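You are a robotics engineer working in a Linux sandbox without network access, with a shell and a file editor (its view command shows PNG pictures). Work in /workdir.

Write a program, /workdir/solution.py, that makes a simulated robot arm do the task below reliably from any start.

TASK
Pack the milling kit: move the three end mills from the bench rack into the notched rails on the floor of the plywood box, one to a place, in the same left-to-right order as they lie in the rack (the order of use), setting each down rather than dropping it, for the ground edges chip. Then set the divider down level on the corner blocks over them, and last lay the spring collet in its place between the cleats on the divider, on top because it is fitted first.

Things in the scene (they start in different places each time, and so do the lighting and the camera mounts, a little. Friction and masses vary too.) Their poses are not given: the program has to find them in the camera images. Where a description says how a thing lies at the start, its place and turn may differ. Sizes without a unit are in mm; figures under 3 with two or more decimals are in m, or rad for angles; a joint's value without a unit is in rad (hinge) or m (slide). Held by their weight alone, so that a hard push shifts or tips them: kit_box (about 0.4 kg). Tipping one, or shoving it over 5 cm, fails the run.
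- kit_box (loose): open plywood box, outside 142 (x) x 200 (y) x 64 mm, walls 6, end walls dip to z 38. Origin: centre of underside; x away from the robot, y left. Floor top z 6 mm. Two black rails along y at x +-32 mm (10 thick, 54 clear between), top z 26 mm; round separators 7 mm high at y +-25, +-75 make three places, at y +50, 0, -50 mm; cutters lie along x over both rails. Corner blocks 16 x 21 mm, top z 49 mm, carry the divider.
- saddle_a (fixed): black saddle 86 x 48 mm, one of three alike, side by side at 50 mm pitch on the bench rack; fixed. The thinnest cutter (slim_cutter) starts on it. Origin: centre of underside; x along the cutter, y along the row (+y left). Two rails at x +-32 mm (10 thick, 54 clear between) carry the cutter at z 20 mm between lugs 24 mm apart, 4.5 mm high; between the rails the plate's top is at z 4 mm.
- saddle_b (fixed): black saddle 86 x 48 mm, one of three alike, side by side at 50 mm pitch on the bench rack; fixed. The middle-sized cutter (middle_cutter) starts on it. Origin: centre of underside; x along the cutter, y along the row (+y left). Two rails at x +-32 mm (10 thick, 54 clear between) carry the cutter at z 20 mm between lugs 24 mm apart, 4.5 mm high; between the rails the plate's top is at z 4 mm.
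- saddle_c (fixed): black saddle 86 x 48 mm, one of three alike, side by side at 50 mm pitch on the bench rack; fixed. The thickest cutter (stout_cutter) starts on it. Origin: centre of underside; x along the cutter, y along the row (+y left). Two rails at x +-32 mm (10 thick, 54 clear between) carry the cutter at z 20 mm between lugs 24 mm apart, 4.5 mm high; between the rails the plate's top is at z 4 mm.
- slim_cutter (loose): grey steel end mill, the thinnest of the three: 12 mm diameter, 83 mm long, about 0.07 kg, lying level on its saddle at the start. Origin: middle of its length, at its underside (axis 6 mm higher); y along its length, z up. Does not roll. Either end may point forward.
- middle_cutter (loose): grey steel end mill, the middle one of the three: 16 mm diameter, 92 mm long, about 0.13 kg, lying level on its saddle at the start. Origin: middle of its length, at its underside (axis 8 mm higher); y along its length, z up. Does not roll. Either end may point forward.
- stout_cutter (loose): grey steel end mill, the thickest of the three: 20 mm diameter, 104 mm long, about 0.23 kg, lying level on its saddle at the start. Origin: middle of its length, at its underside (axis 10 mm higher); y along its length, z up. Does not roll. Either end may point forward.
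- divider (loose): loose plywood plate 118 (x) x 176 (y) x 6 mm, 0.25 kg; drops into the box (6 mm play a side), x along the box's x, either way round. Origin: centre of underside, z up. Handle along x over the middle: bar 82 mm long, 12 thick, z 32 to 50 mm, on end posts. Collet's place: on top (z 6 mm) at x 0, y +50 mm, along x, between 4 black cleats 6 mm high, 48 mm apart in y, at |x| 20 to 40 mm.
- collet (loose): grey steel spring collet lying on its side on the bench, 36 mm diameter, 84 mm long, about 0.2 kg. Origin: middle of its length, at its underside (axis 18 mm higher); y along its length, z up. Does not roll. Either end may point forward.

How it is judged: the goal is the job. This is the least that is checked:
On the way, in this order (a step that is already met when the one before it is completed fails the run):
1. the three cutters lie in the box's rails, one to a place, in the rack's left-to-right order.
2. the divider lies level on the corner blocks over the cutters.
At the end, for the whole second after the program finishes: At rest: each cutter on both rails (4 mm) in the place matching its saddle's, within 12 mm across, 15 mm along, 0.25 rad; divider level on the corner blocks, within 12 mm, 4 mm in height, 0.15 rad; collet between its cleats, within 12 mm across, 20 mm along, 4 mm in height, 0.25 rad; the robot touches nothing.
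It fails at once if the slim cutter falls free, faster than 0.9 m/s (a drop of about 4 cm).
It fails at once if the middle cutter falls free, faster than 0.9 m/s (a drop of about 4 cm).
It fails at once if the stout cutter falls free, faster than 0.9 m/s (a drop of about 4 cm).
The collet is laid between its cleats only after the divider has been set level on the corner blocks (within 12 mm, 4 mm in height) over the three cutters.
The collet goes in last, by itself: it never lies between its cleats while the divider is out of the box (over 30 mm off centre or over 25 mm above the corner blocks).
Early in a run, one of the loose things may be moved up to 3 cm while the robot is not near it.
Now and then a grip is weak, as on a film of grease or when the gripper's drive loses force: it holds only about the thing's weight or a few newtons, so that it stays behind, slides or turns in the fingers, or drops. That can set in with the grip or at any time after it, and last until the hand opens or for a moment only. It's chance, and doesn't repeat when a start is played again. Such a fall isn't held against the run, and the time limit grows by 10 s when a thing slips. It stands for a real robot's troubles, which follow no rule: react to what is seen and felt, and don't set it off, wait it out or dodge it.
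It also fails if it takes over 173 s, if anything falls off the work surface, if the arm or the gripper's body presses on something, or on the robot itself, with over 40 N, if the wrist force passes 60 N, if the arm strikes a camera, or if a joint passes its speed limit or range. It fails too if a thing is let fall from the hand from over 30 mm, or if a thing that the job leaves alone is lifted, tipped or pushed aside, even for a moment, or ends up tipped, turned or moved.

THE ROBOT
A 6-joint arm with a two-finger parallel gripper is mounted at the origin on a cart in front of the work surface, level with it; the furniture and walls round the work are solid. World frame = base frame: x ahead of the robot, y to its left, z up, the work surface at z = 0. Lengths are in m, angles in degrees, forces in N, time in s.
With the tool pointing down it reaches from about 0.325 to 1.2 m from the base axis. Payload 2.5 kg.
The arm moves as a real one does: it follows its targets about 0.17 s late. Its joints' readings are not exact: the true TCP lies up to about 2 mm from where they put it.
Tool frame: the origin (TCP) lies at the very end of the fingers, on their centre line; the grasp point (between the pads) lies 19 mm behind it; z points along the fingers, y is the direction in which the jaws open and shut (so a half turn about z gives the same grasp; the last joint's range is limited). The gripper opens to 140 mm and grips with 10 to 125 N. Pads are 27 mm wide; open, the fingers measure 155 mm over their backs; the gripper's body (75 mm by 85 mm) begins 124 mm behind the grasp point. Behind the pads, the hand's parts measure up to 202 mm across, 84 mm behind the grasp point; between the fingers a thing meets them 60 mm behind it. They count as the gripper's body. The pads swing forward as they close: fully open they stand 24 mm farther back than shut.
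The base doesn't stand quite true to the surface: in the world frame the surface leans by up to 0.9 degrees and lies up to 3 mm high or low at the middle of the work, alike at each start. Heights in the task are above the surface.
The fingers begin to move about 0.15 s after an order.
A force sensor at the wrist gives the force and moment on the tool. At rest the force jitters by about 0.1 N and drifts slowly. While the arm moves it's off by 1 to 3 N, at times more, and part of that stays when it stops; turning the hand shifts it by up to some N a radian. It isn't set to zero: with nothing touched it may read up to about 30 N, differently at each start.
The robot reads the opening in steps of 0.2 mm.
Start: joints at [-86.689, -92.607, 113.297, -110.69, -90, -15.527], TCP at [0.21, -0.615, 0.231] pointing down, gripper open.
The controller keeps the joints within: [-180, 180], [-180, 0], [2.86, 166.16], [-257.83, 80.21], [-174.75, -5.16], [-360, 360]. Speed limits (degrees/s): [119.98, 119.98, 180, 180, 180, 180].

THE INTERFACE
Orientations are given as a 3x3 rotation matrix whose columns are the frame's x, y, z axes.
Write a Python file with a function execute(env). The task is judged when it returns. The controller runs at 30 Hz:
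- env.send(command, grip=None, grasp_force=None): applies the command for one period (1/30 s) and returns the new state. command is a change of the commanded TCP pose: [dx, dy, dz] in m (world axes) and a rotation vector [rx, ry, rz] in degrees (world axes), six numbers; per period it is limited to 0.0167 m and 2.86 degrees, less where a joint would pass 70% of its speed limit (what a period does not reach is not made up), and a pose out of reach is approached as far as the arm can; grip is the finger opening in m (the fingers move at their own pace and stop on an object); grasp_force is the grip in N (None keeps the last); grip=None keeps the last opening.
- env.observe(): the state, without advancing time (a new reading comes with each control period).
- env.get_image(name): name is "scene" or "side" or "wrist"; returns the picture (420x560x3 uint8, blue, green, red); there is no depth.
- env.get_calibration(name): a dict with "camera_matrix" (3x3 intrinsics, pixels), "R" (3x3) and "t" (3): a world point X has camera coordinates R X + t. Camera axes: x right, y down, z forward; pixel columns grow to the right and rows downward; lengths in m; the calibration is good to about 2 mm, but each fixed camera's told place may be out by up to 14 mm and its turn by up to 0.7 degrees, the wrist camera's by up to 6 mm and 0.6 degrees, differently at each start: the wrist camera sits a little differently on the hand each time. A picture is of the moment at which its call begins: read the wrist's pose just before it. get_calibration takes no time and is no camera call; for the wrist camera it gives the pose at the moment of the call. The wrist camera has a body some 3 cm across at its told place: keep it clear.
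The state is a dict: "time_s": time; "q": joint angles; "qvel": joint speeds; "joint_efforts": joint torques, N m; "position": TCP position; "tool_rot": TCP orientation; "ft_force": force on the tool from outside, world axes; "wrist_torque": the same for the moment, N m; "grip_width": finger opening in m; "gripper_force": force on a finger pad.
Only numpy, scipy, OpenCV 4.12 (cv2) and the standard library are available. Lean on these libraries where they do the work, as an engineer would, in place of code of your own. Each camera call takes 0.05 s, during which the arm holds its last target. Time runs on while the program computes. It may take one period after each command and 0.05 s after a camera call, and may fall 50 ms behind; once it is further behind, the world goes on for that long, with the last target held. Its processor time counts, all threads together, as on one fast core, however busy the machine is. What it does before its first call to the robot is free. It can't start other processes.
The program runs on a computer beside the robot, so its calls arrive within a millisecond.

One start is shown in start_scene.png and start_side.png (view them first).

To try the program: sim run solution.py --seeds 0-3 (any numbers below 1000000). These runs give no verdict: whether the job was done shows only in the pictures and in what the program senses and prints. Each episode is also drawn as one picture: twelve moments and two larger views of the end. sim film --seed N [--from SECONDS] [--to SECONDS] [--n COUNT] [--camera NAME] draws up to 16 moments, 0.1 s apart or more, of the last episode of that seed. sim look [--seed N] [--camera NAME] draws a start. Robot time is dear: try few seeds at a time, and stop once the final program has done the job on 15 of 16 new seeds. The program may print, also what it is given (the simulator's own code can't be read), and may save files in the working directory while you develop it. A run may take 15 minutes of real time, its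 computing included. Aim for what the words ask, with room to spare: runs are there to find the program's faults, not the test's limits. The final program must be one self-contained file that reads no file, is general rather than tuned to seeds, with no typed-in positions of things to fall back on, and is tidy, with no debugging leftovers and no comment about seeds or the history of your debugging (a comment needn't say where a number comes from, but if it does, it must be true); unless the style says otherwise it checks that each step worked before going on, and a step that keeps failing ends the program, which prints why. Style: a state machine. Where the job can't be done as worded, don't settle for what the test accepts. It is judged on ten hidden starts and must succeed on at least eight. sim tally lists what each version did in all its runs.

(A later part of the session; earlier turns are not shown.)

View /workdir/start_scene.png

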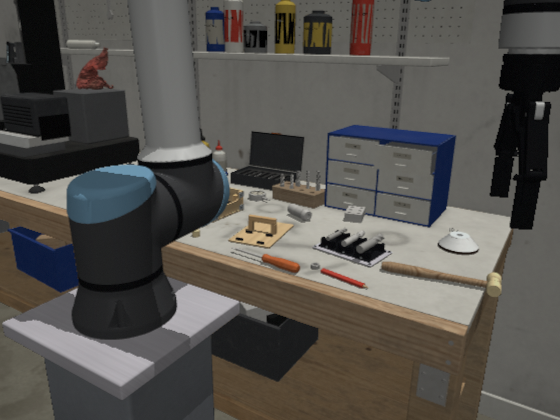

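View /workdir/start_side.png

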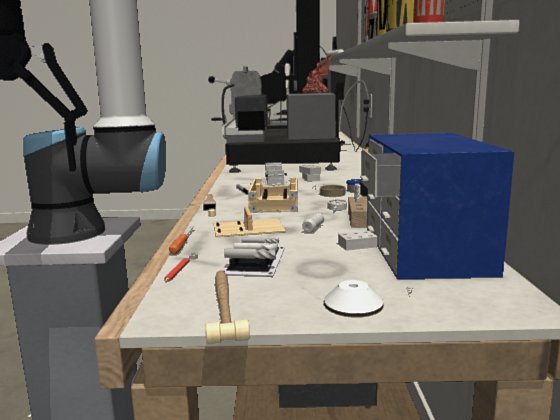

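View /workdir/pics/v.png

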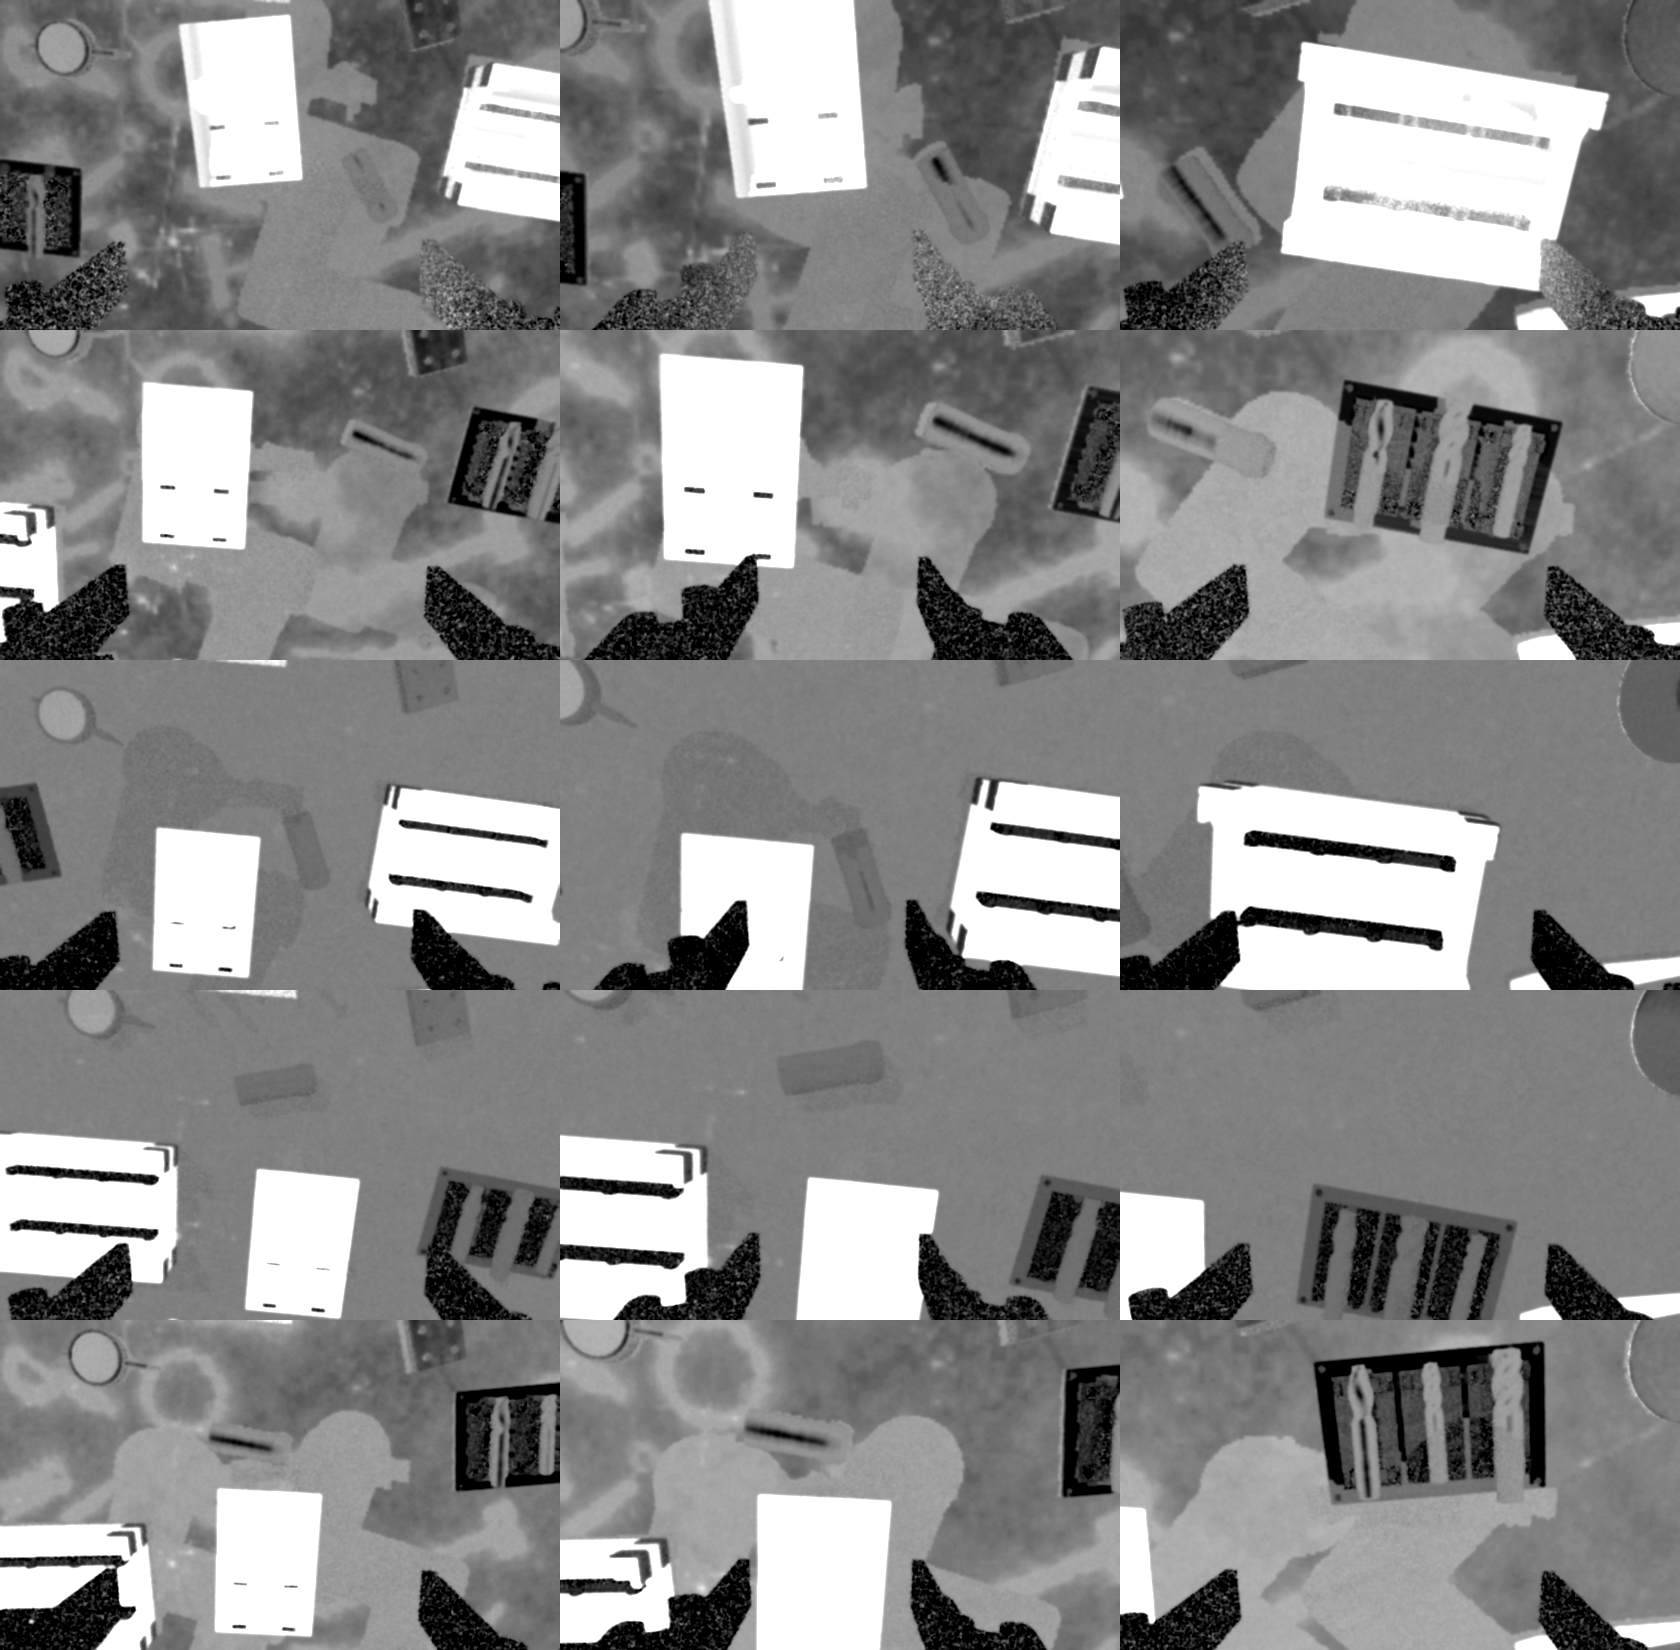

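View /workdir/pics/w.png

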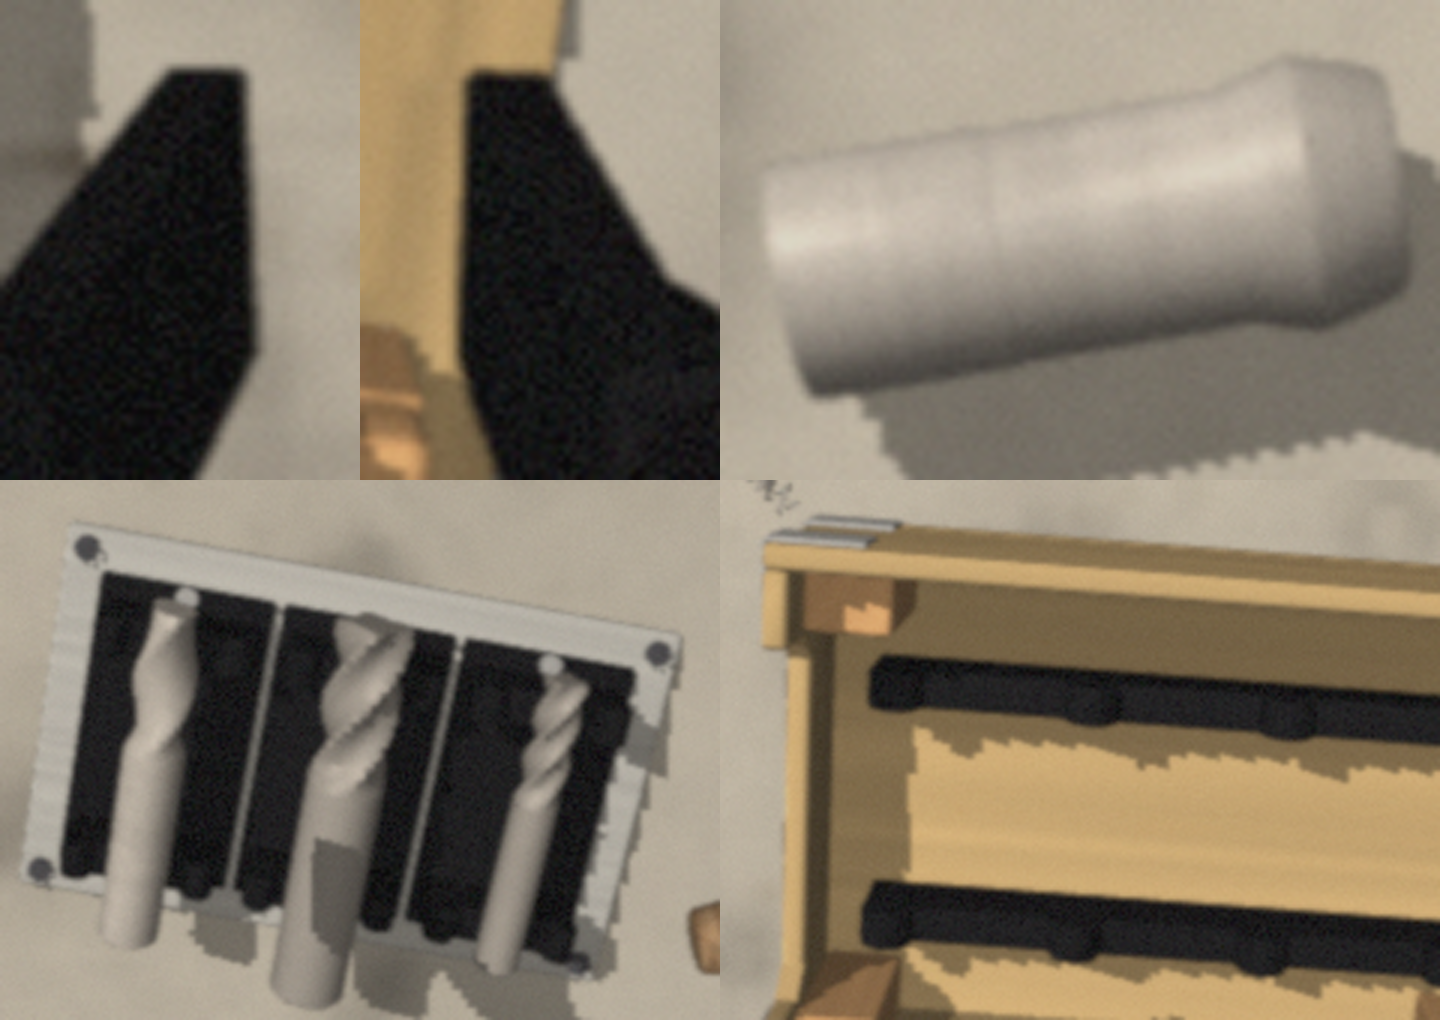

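```bash
cd /workdir; cat > dev/vis.py <<'E'
import numpy as np, cv2, pickle
from scipy.spatial.transform import Rotation
from scipy.optimize import least_squares
from scipy.ndimage import map_coordinates
MM=1e-3
def frame(p=(0,0,0),yaw=0.,R=None):
    T=np.eye(4);T[:3,3]=p
    T[:3,:3]=Rotation.from_rotvec([0,0,yaw]).as_matrix() if R is None else R
    return T
def nudge(T,d):
    return frame(T[:3,3]+d[:3],R=cv2.Rodrigues(np.array(d[3:6],float))[0]@T[:3,:3])
def apply(T,P): return np.asarray(P)@T[:3,:3].T+T[:3,3]
def block(x,y,z): return np.array([(a,b,c) for a in x for b in y for c in z])*MM
def turned(*prof):
    a=np.linspace(0,2*np.pi,24,endpoint=False)
    return np.vstack([np.c_[np.full(24,x),r*np.cos(a),r*np.sin(a)] for x,r in prof])*MM
S=(-1,1)
def box_model(rl=80,cx=49):
  return {'wood':[block((-71,71),(-100,100),(0,38))]+[block((65*s,71*s),(-100,100),(0,64)) for s in S]+[block((cx*s,71*s),(94*u,100*u),(0,64)) for s in S for u in S],
     'dark':[block((27*s,37*s),(-rl,rl),(6,26)) for s in S]+[block((27*s,37*s),(y-5,y+5),(26,31)) for s in S for y in (-75,-25,25,75)]}
BOX=box_model()
DIV={'wood':[block((-59,59),(-88,88),(0,6)),block((-41,41),(-6,6),(6,50))],'dark':[block((20*s,40*s),(50+24*u,50+30*u),(6,12)) for s in S for u in S]}
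RACK={'dark':[block((-43,43),(-74,74),(0,4))]+[block((27*s,37*s),(y-20,y+20),(4,20)) for s in S for y in (-50,0,50)]}
class View:
    def __init__(s,rec,mount=None):
        s.im=rec['im'];s.K=np.array(rec['c']['camera_matrix']);s.k1=0.
        s.tool=frame(rec['s']['position'],R=rec['s']['tool_rot']);s.w=rec['s']['grip_width']
        s.told=np.linalg.inv(s.tool)@np.linalg.inv(frame(rec['c']['t'],R=rec['c']['R']))
        s.set(s.told if mount is None else mount)
        f=cv2.GaussianBlur(s.im.astype(np.float32),(0,0),0.8)
        warm=(f[...,1]+f[...,2])/2;gray=f.mean(2)
        lvl=np.percentile(gray[:230],70)
        ratio=np.percentile(((warm+4)/(f[...,0]+4))[:230],30)
        s.ch={'wood':(warm-ratio*f[...,0])/lvl*4,'dark':-np.log(gray/lvl+.05),'hue':np.log((warm+8)/(f[...,0]+8)/ratio),'gray':gray/lvl}
        s.valid=np.ones(gray.shape,np.uint8)
    def set(s,m): s.mount=m;s.cam=s.tool@m;s.inv=np.linalg.inv(s.cam)
    def project(s,P):
        X=apply(s.inv,P);u=X[:,:2]/X[:,2:]
        u=u*(1+s.k1*(u**2).sum(1,keepdims=True))
        return u*s.K[0,0]+s.K[:2,2]
def outline(v,parts,T,step=5):
    hulls=[];P=[];N=[];own=[]
    for k,V in enumerate(parts):
        uv=v.project(apply(T,V));i=cv2.convexHull(uv.astype(np.float32),returnPoints=False)[:,0];j=np.roll(i,-1)
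        d=uv[j]-uv[i];L=np.linalg.norm(d,axis=1)+1e-9;n=np.c_[d[:,1],-d[:,0]]/L[:,None]
        hulls.append((n,(n*uv[i]).sum(1)))
        c=np.r_[0,np.cumsum(L)];a=np.arange(step/2,c[-1],step);e=np.searchsorted(c,a)-1;f=((a-c[e])/L[e])[:,None]
        P.append(V[i[e]]*(1-f)+V[j[e]]*f);N.append(n[e]);own.append(np.full(len(e),k))
    P,N,own=map(np.concatenate,(P,N,own));uv=v.project(apply(T,P))
    keep=np.ones(len(P),bool)
    for k,(n,o) in enumerate(hulls): keep&=(own==k)|(((uv+1.0*N)@n.T-o).max(1)>0)
    keep&=map_coordinates(v.valid,uv.T[::-1],order=0)>0
    return P[keep],N[keep],uv[keep]
def match(v,model,T,reach,step=5):
    out=[];tot=0
    for ch,parts in model.items():
        P,N,uv=outline(v,parts,T,step);tot+=len(P)
        o=np.arange(-reach-1,reach+1.01,.5)
        q=uv[:,None]+o[None,:,None]*N[:,None]
        prof=map_coordinates(v.ch[ch],[q[...,1],q[...,0]],order=1,mode='nearest')
        g=prof[:,:-2]-prof[:,2:];o=o[1:-1]
        k=g.argmax(1);r=np.arange(len(k));ok=(k>0)&(k<len(o)-1)&(g[r,k]>.08);k=k.clip(1,len(o)-2)
        a,b,c=g[r,k-1],g[r,k],g[r,k+1];off=o[k]+.25*(a-c)/np.minimum(a-2*b+c,-1e-6)
        out.append((P[ok],N[ok],(uv+off[:,None]*N)[ok]))
    return [np.concatenate(x) for x in zip(*out)]+[tot]
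def fit(views,model,T,sig=(.05,.05,.01,.015,.015,.3),reaches=(12,7,4,2.5)):
    T0=T;d=np.zeros(6);sig=np.array(sig)
    for reach in reaches:
        M=[match(v,model,nudge(T0,d),reach) for v in views]
        def res(d):
            T=nudge(T0,d)
            return np.concatenate([((v.project(apply(T,P))-m)*N).sum(1) for v,(P,N,m,_) in zip(views,M)]+[d/sig])
        r=least_squares(res,d,loss='cauchy',f_scale=reach/4,x_scale=[1,1,1,10,10,10],max_nfev=12);d=r.x
    return nudge(T0,d),(abs(r.fun[:-6])<1).sum()/max(1,sum(m[3] for m in M))
def draw(v,model,T,im,z=2,col=(0,0,255)):
    for parts in model.values():
        for u in outline(v,parts,T,3)[2]: cv2.circle(im,tuple(np.round((u+.5)*z-.5).astype(int)),1,col,-1)
def ortho(v,img,h,x0,y0,nx,ny,px):
    A=np.array([[px,0,x0],[0,px,y0],[0,0,h],[0,0,1]]);H=v.K@v.inv[:3]@A
    return cv2.warpPerspective(img,H,(nx,ny),flags=cv2.INTER_LINEAR|cv2.WARP_INVERSE_MAP)
TB={'box':(.026,[('W',0,0,50,170,1),('W',53,0,20,140,.5),('W',-53,0,20,140,.5),('D',32,0,10,156,1),('D',-32,0,10,156,1),('W',0,112,120,16,-.3),('W',0,-112,120,16,-.3)]),
 'div':(.006,[('W',0,0,116,174,2),('W',66,0,10,174,-.4),('W',-66,0,10,174,-.4),('W',0,95,116,10,-.4),('W',0,-95,116,10,-.4),('D',0,-40,100,80,-1)]+[('D',30*s,50+27*u,20,7,.25) for s in S for u in S]),
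 'rack':(.015,[('D',0,y,76,22,.6) for y in (-25,25)]+[('D',0,y,76,10,.4) for y in (-68,68)]+[('D',0,y,70,10,-.3) for y in (-50,0,50)]+[('D',0,y,80,8,-.3) for y in(-84,84)]+[('D',x,0,8,150,-.4) for x in(-52,52)]+[('W',0,0,86,148,-1)])}
def spot(views,name,yaws,px=.003,x0=.28,y0=-.5,nx=180,ny=334):
    h,rects=TB[name];acc={'W':0,'D':0};cnt=1e-3
    for v in views:
        w=ortho(v,v.valid.astype(np.float32),h,x0,y0,nx,ny,px);cnt=cnt+w
        W=np.clip((v.ch['hue']-.15)/.15,0,1);D=np.clip((v.ch['dark']-.6)/.4,0,1)*(1-W)
        for k,m in (('W',W),('D',D)): acc[k]=acc[k]+w*ortho(v,cv2.blur(m,(3,3)),h,x0,y0,nx,ny,px)
    maps={k:a/cnt for k,a in acc.items()};best=(-9,None)
    r=int(.14/px);g=np.arange(-r,r+1)*px/MM;X,Y=np.meshgrid(g,g)
    for yaw in yaws:
        U,V=X*np.cos(yaw)+Y*np.sin(yaw),-X*np.sin(yaw)+Y*np.cos(yaw);ker={'W':0,'D':0}
        for k,x,y,lx,ly,w in rects:
            m=np.clip((lx/2-abs(U-x))*MM/px+.5,0,1)*np.clip((ly/2-abs(V-y))*MM/px+.5,0,1);ker[k]=ker[k]+m*w/m.sum()
        sc=sum(cv2.filter2D(maps[k],-1,ker[k].astype(np.float32),borderType=cv2.BORDER_CONSTANT) for k in ker)
        _,b,_,(i,j)=cv2.minMaxLoc(sc)
        if b>best[0]: best=(b,frame((x0+i*px,y0+j*px,0),yaw))
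    return best
def load(k):
    V=[View(r) for r in pickle.load(open(f'/workdir/data/d{k}.pkl','rb')) if r['n']=='wrist']
    op=np.max([v.ch['gray'] for v in V if v.w>.135],0)
    for v in V:
        m=(op if v.w>.135 else v.ch['gray'])<.25
        m[:215]=0
        v.valid=1-cv2.dilate(m.astype(np.uint8),np.ones((9,9)));v.valid[:3]=0;v.valid[-3:]=0;v.valid[:,:3]=0;v.valid[:,-3:]=0
    return V
E
cat > dev/ba.py <<'E'
import sys;sys.path.insert(0,'dev')
from vis import *
import time
np.set_printoptions(precision=2,suppress=True,linewidth=150)
for k in (0,4,5,8,10,11):
    V=load(k);sv=V[:3] if k else [V[0],V[2],V[5]];t=time.time()
    O=[]
    for n,M,yaws in (('box',BOX,np.radians(np.arange(-30,31,4))),('div',DIV,np.radians(np.arange(0,360,5))),('rack',RACK,np.radians(np.arange(-30,31,4)))):
        s,T=spot(sv,n,yaws);T2,q=fit(sv,M,T);O.append([M,T2]);print(k,n,round(s,2),T[:3,3]*1e3,T2[:3,3]*1e3,Rotation.from_matrix(T2[:3,:3]).as_euler('xyz',degrees=True),round(q,2))
    print(time.time()-t)
    told=V[0].told;K=V[0].K.copy();x=np.zeros(8+18)
    def setx(x):
        for v in V: v.set(nudge(told,x[:6]));v.k1=x[6];v.K=K.copy();v.K[0,0]=v.K[1,1]=K[0,0]*(1+x[7])
        return [nudge(o[1],x[8+6*i:14+6*i]) for i,o in enumerate(O)]
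    for reach in (14,10,7,4,3,2.5):
        Ts=setx(x);M=[(v,i,match(v,O[i][0],Ts[i],reach)) for v in V for i in range(3) if (apply(v.inv,Ts[i][None,:3,3])[0,2]>.1)]
        def res(x):
            Ts=setx(x);return np.concatenate([((v.project(apply(Ts[i],P))-m)*N).sum(1) for v,i,(P,N,m,_) in M]+[x[:3]/.006,x[3:6]/.01,x[7:8]/.01])
        r=least_squares(res,x,loss='cauchy',f_scale=reach/5,x_scale='jac',max_nfev=20);x=r.x
    Ts=setx(x)
    print('  mount',x[:3]*1e3,np.degrees(x[3:6]),'k1 %.4f f %.4f'%(x[6],x[7]),'med',np.median(abs(r.fun)))
    for T in Ts: print('   ',T[:3,3]*1e3,np.degrees(T[:2,2]))
    pickle.dump((x,told,Ts),open(f'data/ba{k}.pkl','wb'))
    if k==11:
        ims=[]
        for i in (3,5,7,1):
            im=cv2.resize(V[i].im,None,fx=2,fy=2,interpolation=cv2.INTER_CUBIC)
            for o,T in zip(O,Ts): draw(V[i],o[0],T,im)
            ims.append(im[100:,100:1000])
        cv2.imwrite('pics/v.png',np.vstack([np.hstack(ims[:2]),np.hstack(ims[2:])]))
E
python3 dev/ba.py
```

View /workdir/pics/v.png

```text
0 box 3.16 [ 547. -266.    0.] [ 543.93 -266.34   -3.84] [  0.5   -0.59 -10.71] 0.57
0 div 2.34 [475.   1.   0.] [474.66   0.1   -0.51] [-1.26  3.89 98.96] 0.67
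0 rack 1.23 [538. 205.   0.] [536.42 202.85   6.39] [ 3.05 -0.85  5.53] 0.51
2.1537694931030273
  mount [ 6.19 -4.1  -0.02] [-0.6  -0.19  0.34] k1 0.0212 f -0.0021 med 0.41697705786836353
    [ 555.63 -268.7    -3.51] [-1.03  0.86]
    [478.77   0.08  -2.77] [-1.4  -0.13]
    [541.24 200.33   1.01] [-5.39 -0.47]
4 box 2.95 [ 592. -290.    0.] [ 589.84 -292.5    -8.9 ] [ 1.19 -0.26 -9.5 ] 0.69
4 div 2.08 [637.  43.   0.] [638.5   42.39  -7.72] [-0.07 -2.06 94.43] 0.59
4 rack 1.44 [529. 319.   0.] [524.73 319.33  -4.2 ] [-2.87 -0.69 -6.67] 0.61
1.6352853775024414
  mount [-1.49 -1.3  -0.  ] [-0.31 -0.01  0.47] k1 -0.0038 f -0.0120 med 0.36080088328018967
    [ 588.73 -294.02   -3.94] [-0.57 -0.1 ]
    [638.34  40.58  -1.76] [ 0.08 -0.99]
    [525.59 318.78   0.22] [-3.15  1.92]
5 box 3.19 [499. 361.   0.] [493.74 366.96  -8.67] [-1.76  2.02 -4.38] 0.71
5 div 2.11 [601.  97.   0.] [600.15  95.75  -7.04] [-0.31 -0.69 85.69] 0.72
5 rack 1.39 [ 598. -284.    0.] [ 599.86 -283.32   -3.96] [  2.77  -1.22 -10.53] 0.79
1.7679588794708252
  mount [-2.77 -3.78  0.01] [-0.21 -0.24 -0.18] k1 -0.0100 f -0.0031 med 0.3589164137007024
    [489.12 368.57  -5.67] [ 2.52 -0.18]
    [595.86  97.34  -4.04] [-0.55 -0.69]
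    [ 595.47 -281.34   -0.69] [-1.11 -2.65]
8 box 3.68 [457. 256.   0.] [452.21 255.66  -4.42] [-0.28  2.2   1.38] 0.71
8 div 2.34 [478.  16.   0.] [475.84  17.75  -5.4 ] [-1.1   0.77 87.06] 0.71
8 rack 1.38 [ 625. -278.    0.] [ 626.08 -277.76   -0.17] [ 3.57 -1.65  4.77] 0.79
1.5513763427734375
  mount [ 4.35  0.96 -0.03] [ 0.16 -0.2  -0.18] k1 0.0023 f -0.0012 med 0.2988108091056587
    [454.47 255.44  -3.53] [2.14 0.41]
    [478.44  17.61  -4.67] [-0.9  -0.12]
    [ 628.79 -277.13    1.88] [-1.02 -2.61]
10 box 3.51 [ 535. -206.    0.] [ 531.08 -208.58   -8.75] [ 0.66  0.85 -7.62] 0.69
10 div 2.22 [478.  91.   0.] [475.65  91.22  -5.87] [-1.82  1.95 84.47] 0.73
10 rack 1.41 [556. 352.   0.] [553.25 348.8   -0.83] [-2.82 -0.13  8.36] 0.65
1.5326485633850098
  mount [ 4.74  3.77 -0.02] [-0.23 -0.18  0.33] k1 -0.0164 f -0.0007 med 0.3849359969476471
    [ 534.03 -214.06   -7.27] [ 0.2  -0.23]
    [478.67  86.16  -6.52] [-1.54 -0.96]
    [557.76 343.19  -0.78] [-5.37 -1.41]
11 box 3.71 [523. 220.   0.] [518.65 222.56  -6.54] [-0.27  2.04 -4.33] 0.82
11 div 2.4 [463. -23.   0.] [460.85 -22.06  -8.76] [-1.08  2.24 84.33] 0.79
11 rack 1.59 [ 490. -257.    0.] [ 487.34 -255.76   -4.06] [  3.01  -2.   -11.26] 0.65
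2.0820677280426025
  mount [ 6.18 -1.69 -0.06] [ 0.34 -0.08  0.09] k1 -0.0018 f -0.0007 med 0.35385104515781207
    [524.6  227.47  -6.4 ] [ 1.07 -0.24]
    [466.88 -17.27  -6.25] [-1.98 -0.25]
    [ 492.86 -250.55   -3.33] [-4.41 -0.75]
```

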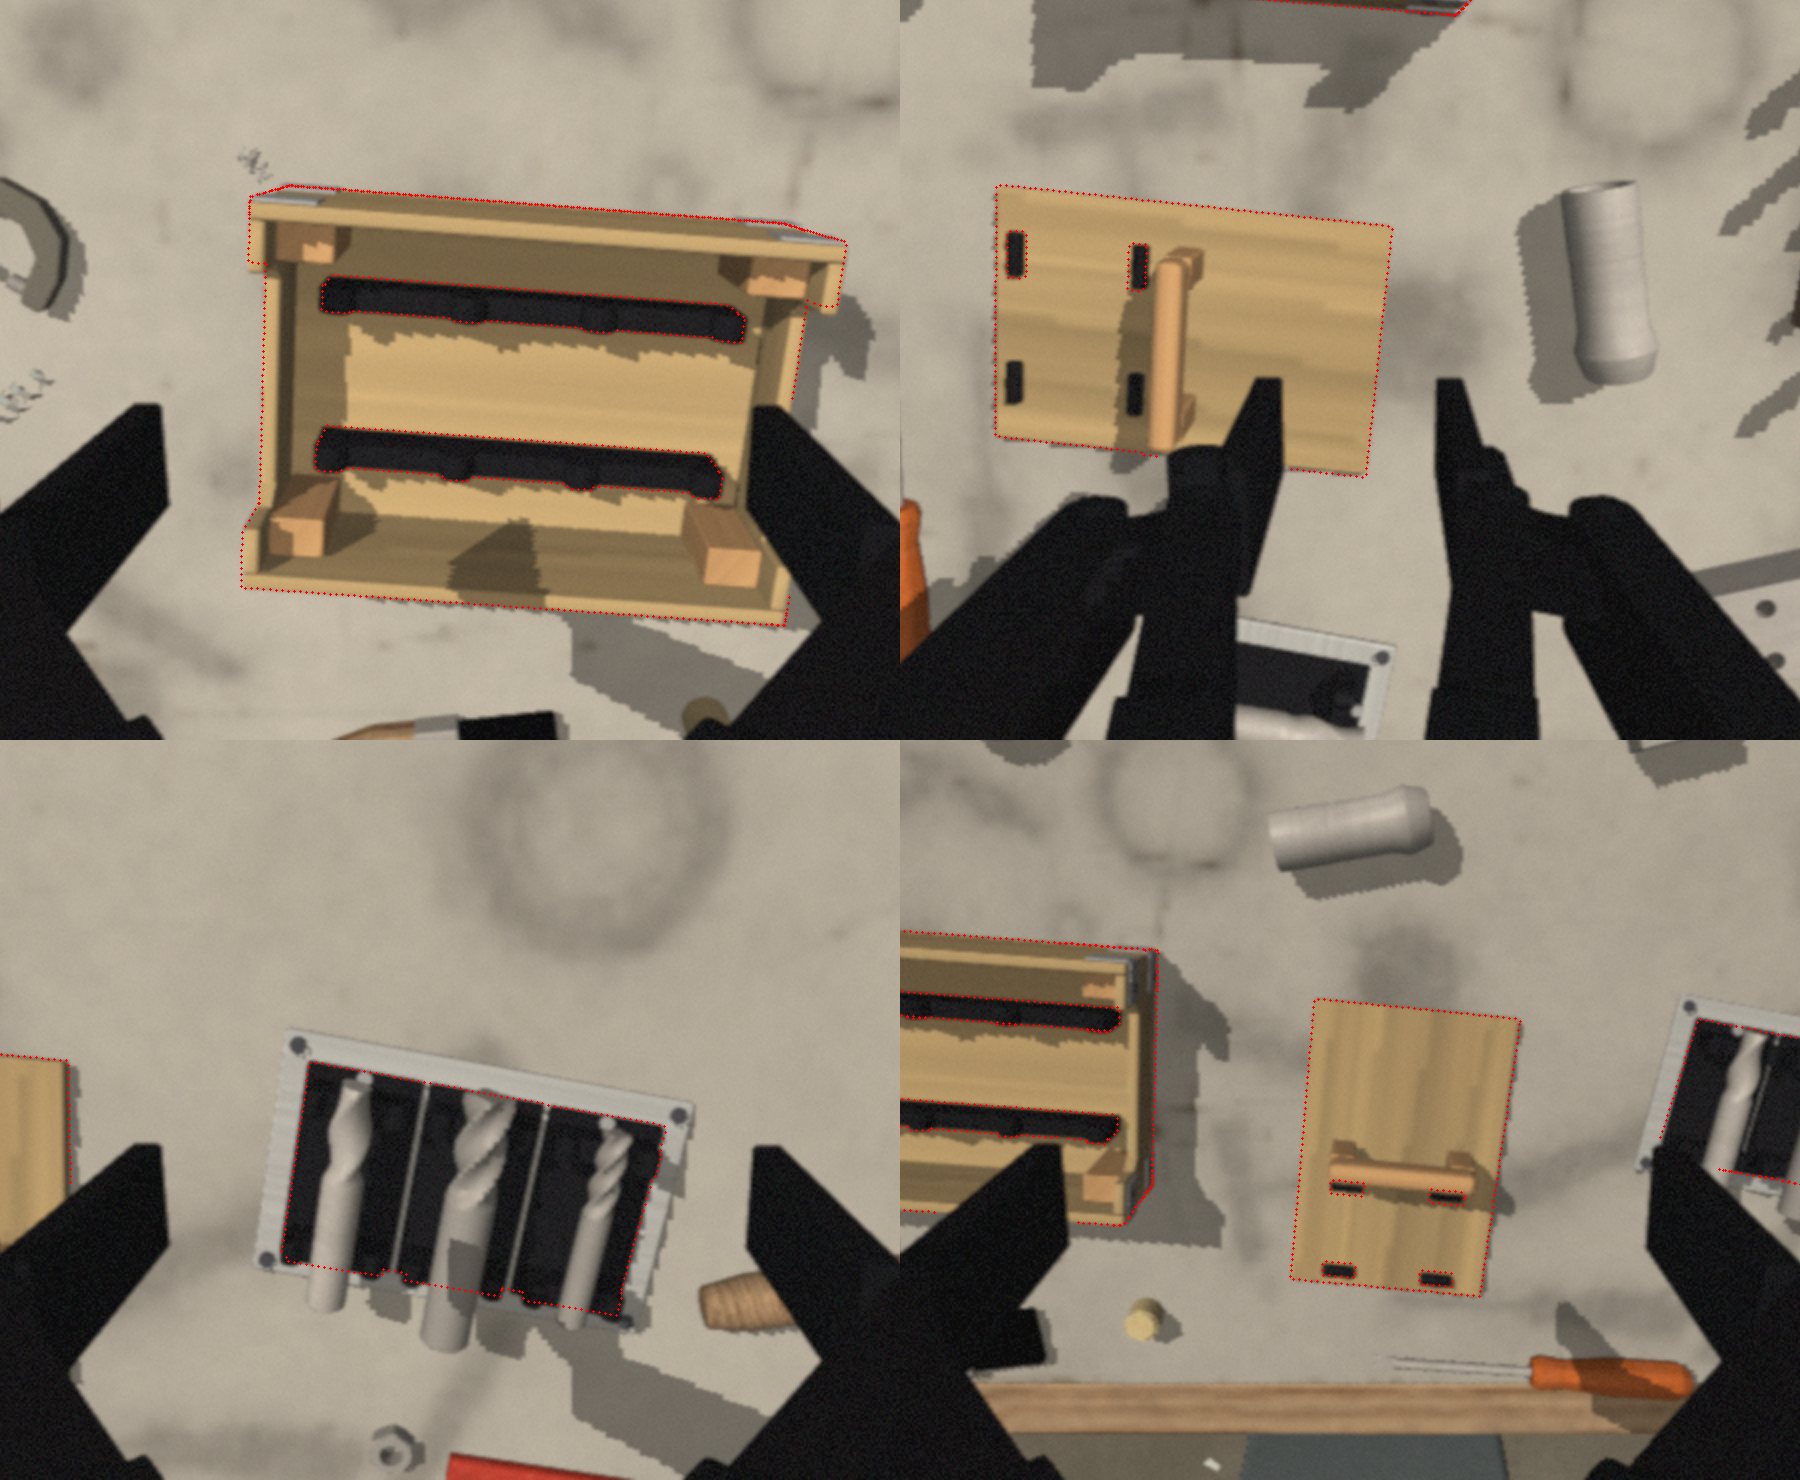

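```bash
cd /workdir; cat > dev/tips.py <<'E'
import sys;sys.path.insert(0,'dev')
from vis import *
np.set_printoptions(precision=2,suppress=True,linewidth=150)
for k in (0,4,5,8,10,11):
    V=load(k);x,told,Ts=pickle.load(open(f'data/ba{k}.pkl','rb'));print(k,'told',told[:3,3]*1e3,'true',(told[:3,3]+x[:3])*1e3,V[0].K[0],V[0].K[1,2],Rotation.from_matrix(nudge(told,x[:6])[:3,:3]).as_euler('xyz',degrees=True))
    for i in ((0,4,5,6) if k else (0,7)):
        v=V[i];v.set(nudge(told,x[:6]));v.k1=x[6];v.K=v.K.copy();v.K[0,0]*=1+x[7]
        if i==0: v.ch['dark']=-np.max([u.ch['gray'] for u in V if u.w>.135],0)
        else: v.ch['dark']=-v.ch['gray']
        w=v.w*500;back=24*(v.w/.14)**2
        v.valid[:]=1
        M={'dark':[block((-13.5,13.5),(w*s,(w+7.5)*s),(-back-15,-back)) for s in S]}
        d=np.zeros(6)
        for reach in (14,8,4,2.5):
            P,N,m,_=match(v,M,v.tool@frame(d[:3]),reach,2)
            ok=(P[:,2]>-back*MM-1e-4)&(abs(P[:,1])<(w+6)*MM)&((abs(P[:,0])<.011)|(abs(P[:,1])>(w+1.5)*MM));P,N,m=P[ok],N[ok],m[ok]
            r=least_squares(lambda d:np.r_[((v.project(apply(v.tool@nudge(np.eye(4),np.r_[d[:3],0,0,d[5]]),P))-m)*N).sum(1),d/.03],d,loss='cauchy',x_scale='jac');d=r.x
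        print('    w %.1f'%(v.w*1e3),'offset',d[:3]*1e3,'rot %.2f'%np.degrees(d[5]),len(P),'%.2f'%np.median(abs(r.fun)))
E
python3 dev/tips.py
```

```text
0 told [  74.7     6.62 -223.62] true [  80.89    2.51 -223.64] [446.1    0.   287.19] 210.5195450561583 [-13.2    0.65  90.36]
    w 139.9 offset [ 1.49 -0.96 -2.68] rot 0.28 53 0.08
    w 40.1 offset [ 1.96 -0.95 -4.25] rot 0.25 50 0.03
4 told [  74.68    6.64 -223.6 ] true [  73.19    5.34 -223.6 ] [446.1    0.   287.19] 210.5195450561583 [-13.02   0.36  90.5 ]
    w 139.9 offset [-0.4  -0.69  1.17] rot 0.23 54 0.08
    w 79.9 offset [-0.31 -0.66  1.88] rot 0.26 51 0.07
    w 40.1 offset [-0.13 -0.58  0.47] rot 0.17 47 0.04
    w 0.0 offset [-0.15 -0.   -0.09] rot 0.20 6 0.02
5 told [  74.68    6.62 -223.61] true [  71.9     2.85 -223.6 ] [446.1    0.   287.19] 210.5195450561583 [-13.25   0.26  89.84]
    w 139.9 offset [ 0.32 -1.18  0.28] rot 0.15 54 0.07
    w 79.9 offset [ 0.51 -1.13  1.06] rot 0.33 49 0.07
    w 40.1 offset [ 0.68 -1.15 -0.69] rot 0.12 48 0.07
    w 0.0 offset [ 0.26 -0.01 -0.33] rot -0.57 7 0.13
8 told [  74.69    6.66 -223.65] true [  79.04    7.62 -223.69] [446.1    0.   287.19] 210.5195450561583 [-13.21  -0.11  89.84]
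    w 139.9 offset [ 1.38 -0.97 -2.67] rot 0.18 54 0.08
    w 79.9 offset [ 1.59 -0.95 -2.02] rot 0.23 49 0.07
    w 40.1 offset [ 1.79 -0.93 -3.23] rot 0.16 49 0.11
    w 0.0 offset [0.42 0.   0.12] rot 0.04 8 0.08
10 told [  74.68    6.65 -223.61] true [  79.42   10.42 -223.63] [446.1    0.   287.19] 210.5195450561583 [-13.19   0.28  90.35]
    w 139.9 offset [0.36 0.12 1.22] rot 0.20 53 0.05
    w 79.9 offset [0.43 0.19 2.09] rot 0.17 52 0.06
    w 40.1 offset [0.61 0.24 0.65] rot 0.12 48 0.06
    w 0.0 offset [ 0.5  -0.01  0.08] rot 0.21 8 0.07
11 told [  74.68    6.65 -223.6 ] true [  80.86    4.96 -223.66] [446.1    0.   287.19] 210.5195450561583 [-13.09  -0.29  90.11]
    w 139.9 offset [ 0.69 -0.64  0.94] rot 0.20 52 0.05
    w 79.9 offset [ 0.75 -0.59  1.54] rot 0.21 48 0.07
    w 40.1 offset [ 0.9  -0.6   0.14] rot 0.14 47 0.04
    w 0.0 offset [ 0.57 -0.    0.17] rot 0.03 9 0.02
```

```bash
cd /workdir; cat > dev/rod.py <<'E'
import sys;sys.path.insert(0,'dev')
from vis import *
import time
np.set_printoptions(precision=1,suppress=True,linewidth=150)
def maps(views,h,x0,y0,nx,ny,px):
    acc=0;cnt=.01
    for v in views:
        w=cv2.erode(ortho(v,v.valid.astype(np.float32),h,x0,y0,nx,ny,px),np.ones((3,3)))
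        o=ortho(v,np.dstack([v.ch['dark'],v.ch['hue']]),h,x0,y0,nx,ny,px)
        gx=cv2.Sobel(o,-1,1,0,scale=1/8);gy=cv2.Sobel(o,-1,0,1,scale=1/8)
        xx,yy,xy=[(a*b)@np.float32([1,4]) for a,b in((gx,gx),(gy,gy),(gx,gy))]
        W=np.clip((o[...,1]-.15)/.15,0,1);D=np.clip((o[...,0]-1.0)/.4,0,1)
        hard=1/(xx+yy+.03**2);soft=1/(xx+yy+.008**2)
        acc=acc+w[...,None]*np.dstack([(yy-xx)*hard,-2*xy*hard,(yy-xx)*soft,-2*xy*soft,np.maximum(W,D)]);cnt=cnt+w
    return acc/np.maximum(cnt,1)[...,None]
def rod(views,d,L,h,x0=.33,y0=-.45,nx=280,ny=600,px=.0015,yaws=np.radians(np.arange(0,180,6))):
    m=maps(views,h,x0,y0,nx,ny,px)
    r=int((L/2+22)*MM/px);g=np.arange(-r,r+1)*px/MM;X,Y=np.meshgrid(g,g);best=-9*np.ones((ny,nx),np.float32);by=best*0
    for yaw in yaws:
        U,V=abs(X*np.cos(yaw)+Y*np.sin(yaw)),abs(-X*np.sin(yaw)+Y*np.cos(yaw))
        def R(x,y,lx,ly):
            k=np.clip((lx/2-abs(U-x))*MM/px+.5,0,1)*np.clip((ly/2-abs(V-y))*MM/px+.5,0,1);return (k/k.sum()).astype(np.float32)
        c,s=np.float32([np.cos(2*yaw),np.sin(2*yaw)]);F=lambda a,k:cv2.filter2D(a,-1,k,borderType=cv2.BORDER_CONSTANT)
        sc=F(m[...,0]*c+m[...,1]*s,R(0,d/2,L-4,2.5)-.4*R(L/2,0,3,d-4)-.3*R(L/2+10,d/2,14,3))+F(m[...,2]*c+m[...,3]*s,.6*R(0,0,L-4,d-4))-F(m[...,4].copy(),1.5*R(0,0,L-4,d-4))
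        by[sc>best]=yaw;best=np.maximum(best,sc)
    out=[];b=best.copy()
    for i in range(4):
        _,s,_,(i,j)=cv2.minMaxLoc(b);out.append((round(s,2),int((x0+i*px)*1e3),int((y0+j*px)*1e3),int(np.degrees(by[j,i]))));cv2.circle(b,(i,j),int(.03/px),-9,-1)
    return out,best
if __name__=='__main__':
  ims=[]
  for k in (0,4,5,8,10,11):
    V=load(k);x,told,Ts=pickle.load(open(f'data/ba{k}.pkl','rb'))
    for v in V: v.set(nudge(told,x[:6]))
    sv=V[:3] if k else [V[0],V[2],V[5]];t=time.time()
    o,b=rod(sv,31,84,.013);print(k,'collet',o,time.time()-t);ims.append(b)
    print('   single',rod([sv[1]],31,84,.013)[0])
    print('   rack',Ts[2][:3,3]*1e3)
    for d,L in((12,83),(16,92),(20,104)): print('    ',d,rod(sv,d,L,.02+d*MM/2)[0])
  cv2.imwrite('pics/v.png',np.clip(np.hstack(ims)*170,0,255).astype(np.uint8))
E
python3 dev/rod.py
```

```text
0 collet [(1.11, 675, -50, 137), (0.79, 379, -6, 96), (0.62, 478, -403, 96), (0.62, 384, -35, 96)] 1.1554088592529297
   single [(1.16, 675, -50, 137), (1.15, 520, 263, 6), (0.84, 540, 217, 6), (0.81, 379, -6, 96)]
   rack [541.2 200.3   1. ]
     12 [(1.47, 543, 202, 6), (1.31, 664, -60, 137), (1.14, 589, 205, 96), (1.07, 544, 152, 6)]
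     16 [(1.31, 550, 151, 6), (1.22, 540, 201, 6), (1.19, 669, -61, 137), (1.0, 373, -16, 84)]
     20 [(1.02, 535, 252, 6), (1.0, 549, 151, 6), (0.93, 675, -63, 137), (0.77, 376, -303, 78)]
4 collet [(1.22, 529, 327, 173), (1.22, 544, -100, 30), (1.13, 535, 375, 173), (0.85, 505, 385, 173)] 1.2028038501739502
   single [(1.17, 544, -101, 30), (0.72, 517, 223, 173), (0.7, 379, -151, 90), (0.64, 580, 269, 84)]
   rack [525.6 318.8   0.2]
     12 [(1.45, 526, 316, 173), (1.4, 540, 386, 173), (1.31, 522, 268, 173), (1.27, 486, 322, 84)]
     16 [(1.39, 517, 268, 173), (1.28, 537, 383, 173), (1.18, 526, 318, 173), (0.97, 340, -177, 90)]
     20 [(1.44, 529, 367, 173), (1.11, 514, 268, 173), (0.91, 342, -170, 90), (0.83, 384, -154, 90)]
5 collet [(1.38, 618, -113, 66), (1.37, 585, -345, 168), (0.92, 591, -304, 168), (0.75, 352, -138, 96)] 1.3378028869628906
   single [(1.47, 618, -113, 66), (0.87, 538, 0, 72), (0.82, 603, -246, 161), (0.81, 582, -295, 173)]
   rack [ 595.5 -281.3   -0.7]
     12 [(1.64, 589, -331, 168), (1.32, 628, -115, 66), (1.27, 583, -283, 168), (1.26, 606, -232, 168)]
     16 [(1.42, 601, -231, 168), (1.27, 592, -331, 168), (1.19, 588, -280, 173), (1.09, 625, -109, 66)]
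     20 [(1.23, 597, -282, 168), (1.05, 585, -346, 168), (0.95, 604, -231, 168), (0.9, 612, -120, 66)]
8 collet [(1.19, 621, 28, 78), (0.98, 634, -336, 6), (0.95, 630, -288, 6), (0.93, 627, -235, 6)] 1.175067663192749
   single [(1.38, 622, 35, 78), (0.86, 627, -235, 6), (0.84, 357, -44, 90), (0.81, 630, -294, 6)]
   rack [ 628.8 -277.1    1.9]
     12 [(1.66, 630, -277, 6), (1.49, 636, -351, 6), (1.37, 630, 31, 78), (1.34, 583, -280, 96)]
     16 [(1.38, 622, -226, 6), (1.26, 634, -276, 6), (1.24, 621, -330, 6), (1.1, 624, 28, 84)]
     20 [(1.45, 627, -328, 6), (1.04, 625, -228, 0), (1.03, 618, 24, 78), (0.93, 361, 207, 96)]
10 collet [(1.07, 543, 403, 6), (0.77, 544, -37, 18), (0.76, 387, -157, 96), (0.67, 513, 398, 12)] 1.390273094177246
   single [(1.27, 544, -37, 18), (0.77, 609, 12, 84), (0.75, 366, -56, 96), (0.7, 571, -24, 18)]
   rack [557.8 343.2  -0.8]
     12 [(1.54, 555, 343, 6), (1.31, 532, 392, 6), (1.28, 516, 336, 96), (1.22, 567, 294, 6)]
     16 [(1.34, 562, 292, 6), (1.3, 556, 342, 6), (1.29, 540, 389, 12), (0.91, 387, -157, 96)]
     20 [(1.24, 544, 391, 6), (1.03, 558, 291, 6), (0.79, 390, -156, 96), (0.76, 345, -145, 90)]
11 collet [(1.02, 652, 15, 102), (0.74, 496, -256, 168), (0.73, 505, -208, 168), (0.7, 487, -337, 168)] 1.6751534938812256
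   single [(1.1, 654, 10, 102), (0.76, 628, -6, 108), (0.76, 489, 117, 0), (0.71, 459, 123, 168)]
   rack [ 492.9 -250.5   -3.3]
     12 [(1.46, 486, -298, 168), (1.37, 645, 9, 102), (1.25, 504, -201, 168), (1.1, 496, -327, 168)]
     16 [(1.29, 487, -298, 168), (1.27, 499, -201, 173), (1.15, 484, -247, 168), (1.13, 645, 13, 102)]
     20 [(1.29, 492, -249, 168), (0.98, 499, -201, 168), (0.87, 633, 4, 96), (0.84, 342, -41, 90)]
```

```bash
cd /workdir; cat > dev/rod2.py <<'E'
import sys;sys.path.insert(0,'dev')
from vis import *
import time
np.set_printoptions(precision=1,suppress=True,linewidth=150)
def kernel(rects,px):
    hx=int(max(abs(r[1])+r[3]/2 for r in rects)/px)+1;hy=int(max(abs(r[2])+r[4]/2 for r in rects)/px)+1
    X,Y=np.meshgrid(np.arange(-hx,hx+1)*px,np.arange(-hy,hy+1)*px);K=np.zeros(X.shape+(4,),np.float32)
    for c,x,y,lx,ly,w in rects:
        m=np.clip((lx/2-abs(X-x))/px+.5,0,1)*np.clip((ly/2-abs(Y-y))/px+.5,0,1);K[...,c]+=m*w/m.sum()
    return K
def rodt(d,L):
    return [r for s in S for r in [(0,0,s*d/2,L-4,2.5,.45),(0,s*L/2,0,3,d-4,-.2),(0,s*(L/2+10),d/2,14,3,-.08),(0,s*(L/2+10),-d/2,14,3,-.08),(2,0,s*d*.27,L-6,d*.22,.35*s)]]+[(1,0,0,L-4,d-4,.3),(3,0,0,L-4,d-4,-1.5)]
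def scan(views,T,K,px,n):
    hy,hx=K.shape[0]//2+n,K.shape[1]//2+n;acc=0;cnt=0;p=px*MM
    A=T@np.array([[p,0,-hx*p],[0,p,-hy*p],[0,0,0],[0,0,1]])
    for v in views:
        o=cv2.warpPerspective(v.st,v.K@v.inv[:3]@A,(2*hx+1,2*hy+1),flags=cv2.INTER_LINEAR|cv2.WARP_INVERSE_MAP)
        dk,hue,bad,w=cv2.split(o);w=cv2.erode(w,None)
        gx,gy,hx_,hy_=[cv2.Sobel(a,-1,i,1-i,scale=k/8/px) for a,k in((dk,1),(hue,2)) for i in(1,0)]
        xx,yy=gx*gx+hx_*hx_,gy*gy+hy_*hy_;tr=xx+yy;al=(yy-xx)*w
        acc=acc+cv2.merge([al/(tr+.02**2),al/(tr+.005**2),w*gy/np.sqrt(tr+.005**2),bad*w]);cnt=cnt+w
    return cv2.matchTemplate(acc/np.maximum(cnt,1)[...,None],K,cv2.TM_CCORR)
def prep(v):
    v.st=cv2.merge([v.ch['dark'].astype(np.float32),v.ch['hue'].astype(np.float32),np.maximum(np.clip((v.ch['hue']-.15)/.15,0,1),np.clip((v.ch['dark']-1.1)/.4,0,1)).astype(np.float32),v.valid.astype(np.float32)])
def rod(views,d,L,h,c=(.54,0),R=.45,px=2):
    K=kernel(rodt(d,L),px);n=int(R/px/MM);C=[]
    for yaw in np.radians(np.arange(0,180,6)):
        T=frame((*c,h),yaw);sc=scan(views,T,K,px,n)
        for k in range(4):
            _,s,_,(i,j)=cv2.minMaxLoc(sc);cv2.circle(sc,(i,j),12,-9,-1);C.append((s,apply(T,[(i-n)*px*MM,(j-n)*px*MM,0]),yaw))
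    C.sort(key=lambda c:-c[0]);out=[]
    for c in C:
        if all(np.linalg.norm(c[1]-o[1])>.03 for o in out): out.append(c)
    return [(round(s,2),int(p[0]*1e3),int(p[1]*1e3),int(np.degrees(y))) for s,p,y in out[:6]]
for k in (0,4,5,8,10,11):
    V=load(k);x,told,Ts=pickle.load(open(f'data/ba{k}.pkl','rb'))
    for v in V: v.set(nudge(told,x[:6]));prep(v)
    sv=V[:3] if k else [V[0],V[2],V[5]];t=time.time()
    o=rod(sv,31,84,.013);print(k,'collet',o,time.time()-t)
    if k==10:
        for i in (0,1,2,4,5): print('   single',rod([V[i]],31,84,.013,(.544,-.037),.05,1.5)[:3])
    print('   rack',Ts[2][:3,3]*1e3)
    for d,L in((12,83),(16,92),(20,104)): print('    ',d,rod(sv,d,L,.02+d*MM/2,Ts[2][:2,3],.2,1.5))
E
python3 dev/rod2.py
```

```text
0 collet [(1.38, 674, -51, 138), (0.89, 333, -281, 84), (0.75, 350, -20, 84), (0.71, 373, -303, 78), (0.69, 551, 123, 6), (0.68, 410, -436, 42)] 3.160921335220337
   rack [541.2 200.3   1. ]
     12 [(1.61, 542, 201, 6), (1.41, 588, 205, 96), (1.36, 497, 198, 96), (1.34, 537, 279, 6), (1.17, 543, 153, 6), (1.07, 500, 156, 96)]
     16 [(1.52, 539, 201, 6), (1.45, 550, 153, 6), (1.07, 532, 279, 6), (0.98, 589, 198, 90), (0.97, 498, 194, 96), (0.9, 337, 242, 96)]
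     20 [(1.28, 549, 152, 6), (1.2, 534, 252, 6), (0.96, 533, 201, 6), (0.8, 339, 236, 96), (0.71, 381, 288, 108), (0.64, 586, 212, 96)]
4 collet [(1.46, 545, -100, 29), (1.41, 535, 374, 174), (1.18, 527, 323, 174), (1.1, 522, 273, 174), (0.84, 501, 378, 162), (0.8, 337, -278, 84)] 3.1740174293518066
   rack [525.6 318.8   0.2]
     12 [(1.86, 525, 317, 174), (1.53, 516, 371, 168), (1.52, 523, 269, 174), (1.38, 486, 321, 84), (1.23, 576, 301, 84), (1.05, 572, 264, 84)]
     16 [(1.67, 517, 269, 174), (1.58, 526, 317, 174), (1.58, 522, 371, 174), (0.98, 576, 296, 84), (0.92, 426, 243, 6), (0.92, 485, 323, 84)]
     20 [(1.82, 529, 368, 174), (1.42, 515, 268, 174), (0.97, 519, 316, 174), (0.81, 429, 245, 6), (0.72, 603, 464, 54), (0.69, 573, 291, 84)]
5 collet [(1.68, 618, -113, 66), (1.43, 587, -335, 168), (1.06, 353, -138, 96), (0.97, 584, 424, 90), (0.93, 603, -238, 168), (0.92, 582, -285, 174)] 3.3540115356445312
   rack [ 595.5 -281.3   -0.7]
     12 [(1.99, 589, -332, 168), (1.51, 582, -283, 168), (1.44, 605, -232, 168), (1.33, 621, -112, 66), (1.16, 634, -326, 84), (1.11, 649, -245, 78)]
     16 [(1.66, 592, -332, 168), (1.64, 601, -231, 168), (1.46, 588, -283, 168), (1.29, 623, -108, 66), (0.84, 358, -127, 102), (0.81, 646, -252, 78)]
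     20 [(1.5, 596, -281, 168), (1.29, 604, -231, 168), (1.12, 621, -112, 66), (1.09, 587, -334, 168), (0.9, 490, -491, 96), (0.85, 359, -132, 102)]
8 collet [(1.37, 619, 38, 78), (1.24, 633, -334, 6), (1.0, 626, -234, 6), (0.93, 332, -50, 96), (0.92, 346, 291, 96), (0.87, 629, -282, 6)] 3.3481521606445312
   rack [ 628.8 -277.1    1.9]
     12 [(1.91, 630, -278, 6), (1.59, 583, -280, 96), (1.52, 634, -350, 6), (1.39, 628, -227, 6), (1.07, 672, -231, 96), (1.06, 675, -272, 96)]
     16 [(1.62, 633, -276, 6), (1.57, 623, -227, 6), (1.57, 620, -329, 6), (1.05, 582, -280, 96), (0.83, 506, -336, 48), (0.79, 642, -353, 18)]
     20 [(1.78, 626, -328, 6), (1.32, 625, -227, 6), (0.92, 630, -277, 0), (0.82, 491, -492, 96), (0.78, 503, -342, 48), (0.72, 596, -329, 174)]
10 collet [(1.19, 552, 399, 6), (0.9, 544, -32, 18), (0.86, 388, -154, 102), (0.83, 337, -278, 84), (0.82, 684, 378, 102), (0.8, 564, 298, 6)] 4.211123466491699
   single [(0.96, 545, -33, 18), (0.58, 521, 0, 0), (0.39, 475, -46, 54)]
   single [(1.63, 544, -37, 18), (0.72, 510, -45, 6), (0.72, 577, -23, 18)]
   single [(1.63, 529, -25, 18), (0.8, 532, 6, 18), (0.61, 559, -15, 29)]
   single [(1.4, 529, -25, 18), (0.66, 537, 6, 24), (0.57, 495, -40, 29)]
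   single [(1.5, 532, -26, 18), (0.91, 526, 2, 18), (0.63, 548, -88, 168)]
   rack [557.8 343.2  -0.8]
     12 [(1.92, 554, 342, 6), (1.65, 531, 393, 6), (1.59, 567, 294, 6), (1.48, 514, 335, 96), (1.13, 606, 348, 96), (1.1, 613, 303, 96)]
     16 [(1.7, 562, 293, 6), (1.66, 556, 343, 6), (1.6, 539, 392, 6), (1.1, 514, 338, 96), (0.92, 685, 361, 90), (0.88, 670, 316, 48)]
     20 [(1.56, 545, 391, 6), (1.39, 558, 292, 6), (0.86, 511, 384, 18), (0.77, 685, 362, 90), (0.77, 669, 310, 54), (0.76, 380, 291, 102)]
11 collet [(1.26, 653, 13, 102), (0.96, 497, -256, 168), (0.83, 504, -207, 168), (0.81, 338, -276, 84), (0.81, 352, -153, 84), (0.76, 338, 430, 90)] 3.7593538761138916
   rack [ 492.9 -250.5   -3.3]
     12 [(1.86, 485, -299, 168), (1.57, 504, -200, 168), (1.03, 477, -248, 162), (1.01, 550, -229, 84), (1.0, 541, -288, 78), (0.88, 338, -243, 90)]
     16 [(1.67, 487, -298, 168), (1.61, 500, -200, 168), (1.45, 484, -248, 168), (0.89, 357, -154, 90), (0.86, 340, -47, 84), (0.83, 343, -326, 84)]
     20 [(1.63, 491, -250, 168), (1.35, 500, -200, 168), (1.09, 483, -296, 168), (0.92, 345, -319, 84), (0.91, 359, -158, 84), (0.87, 381, -297, 78)]
```

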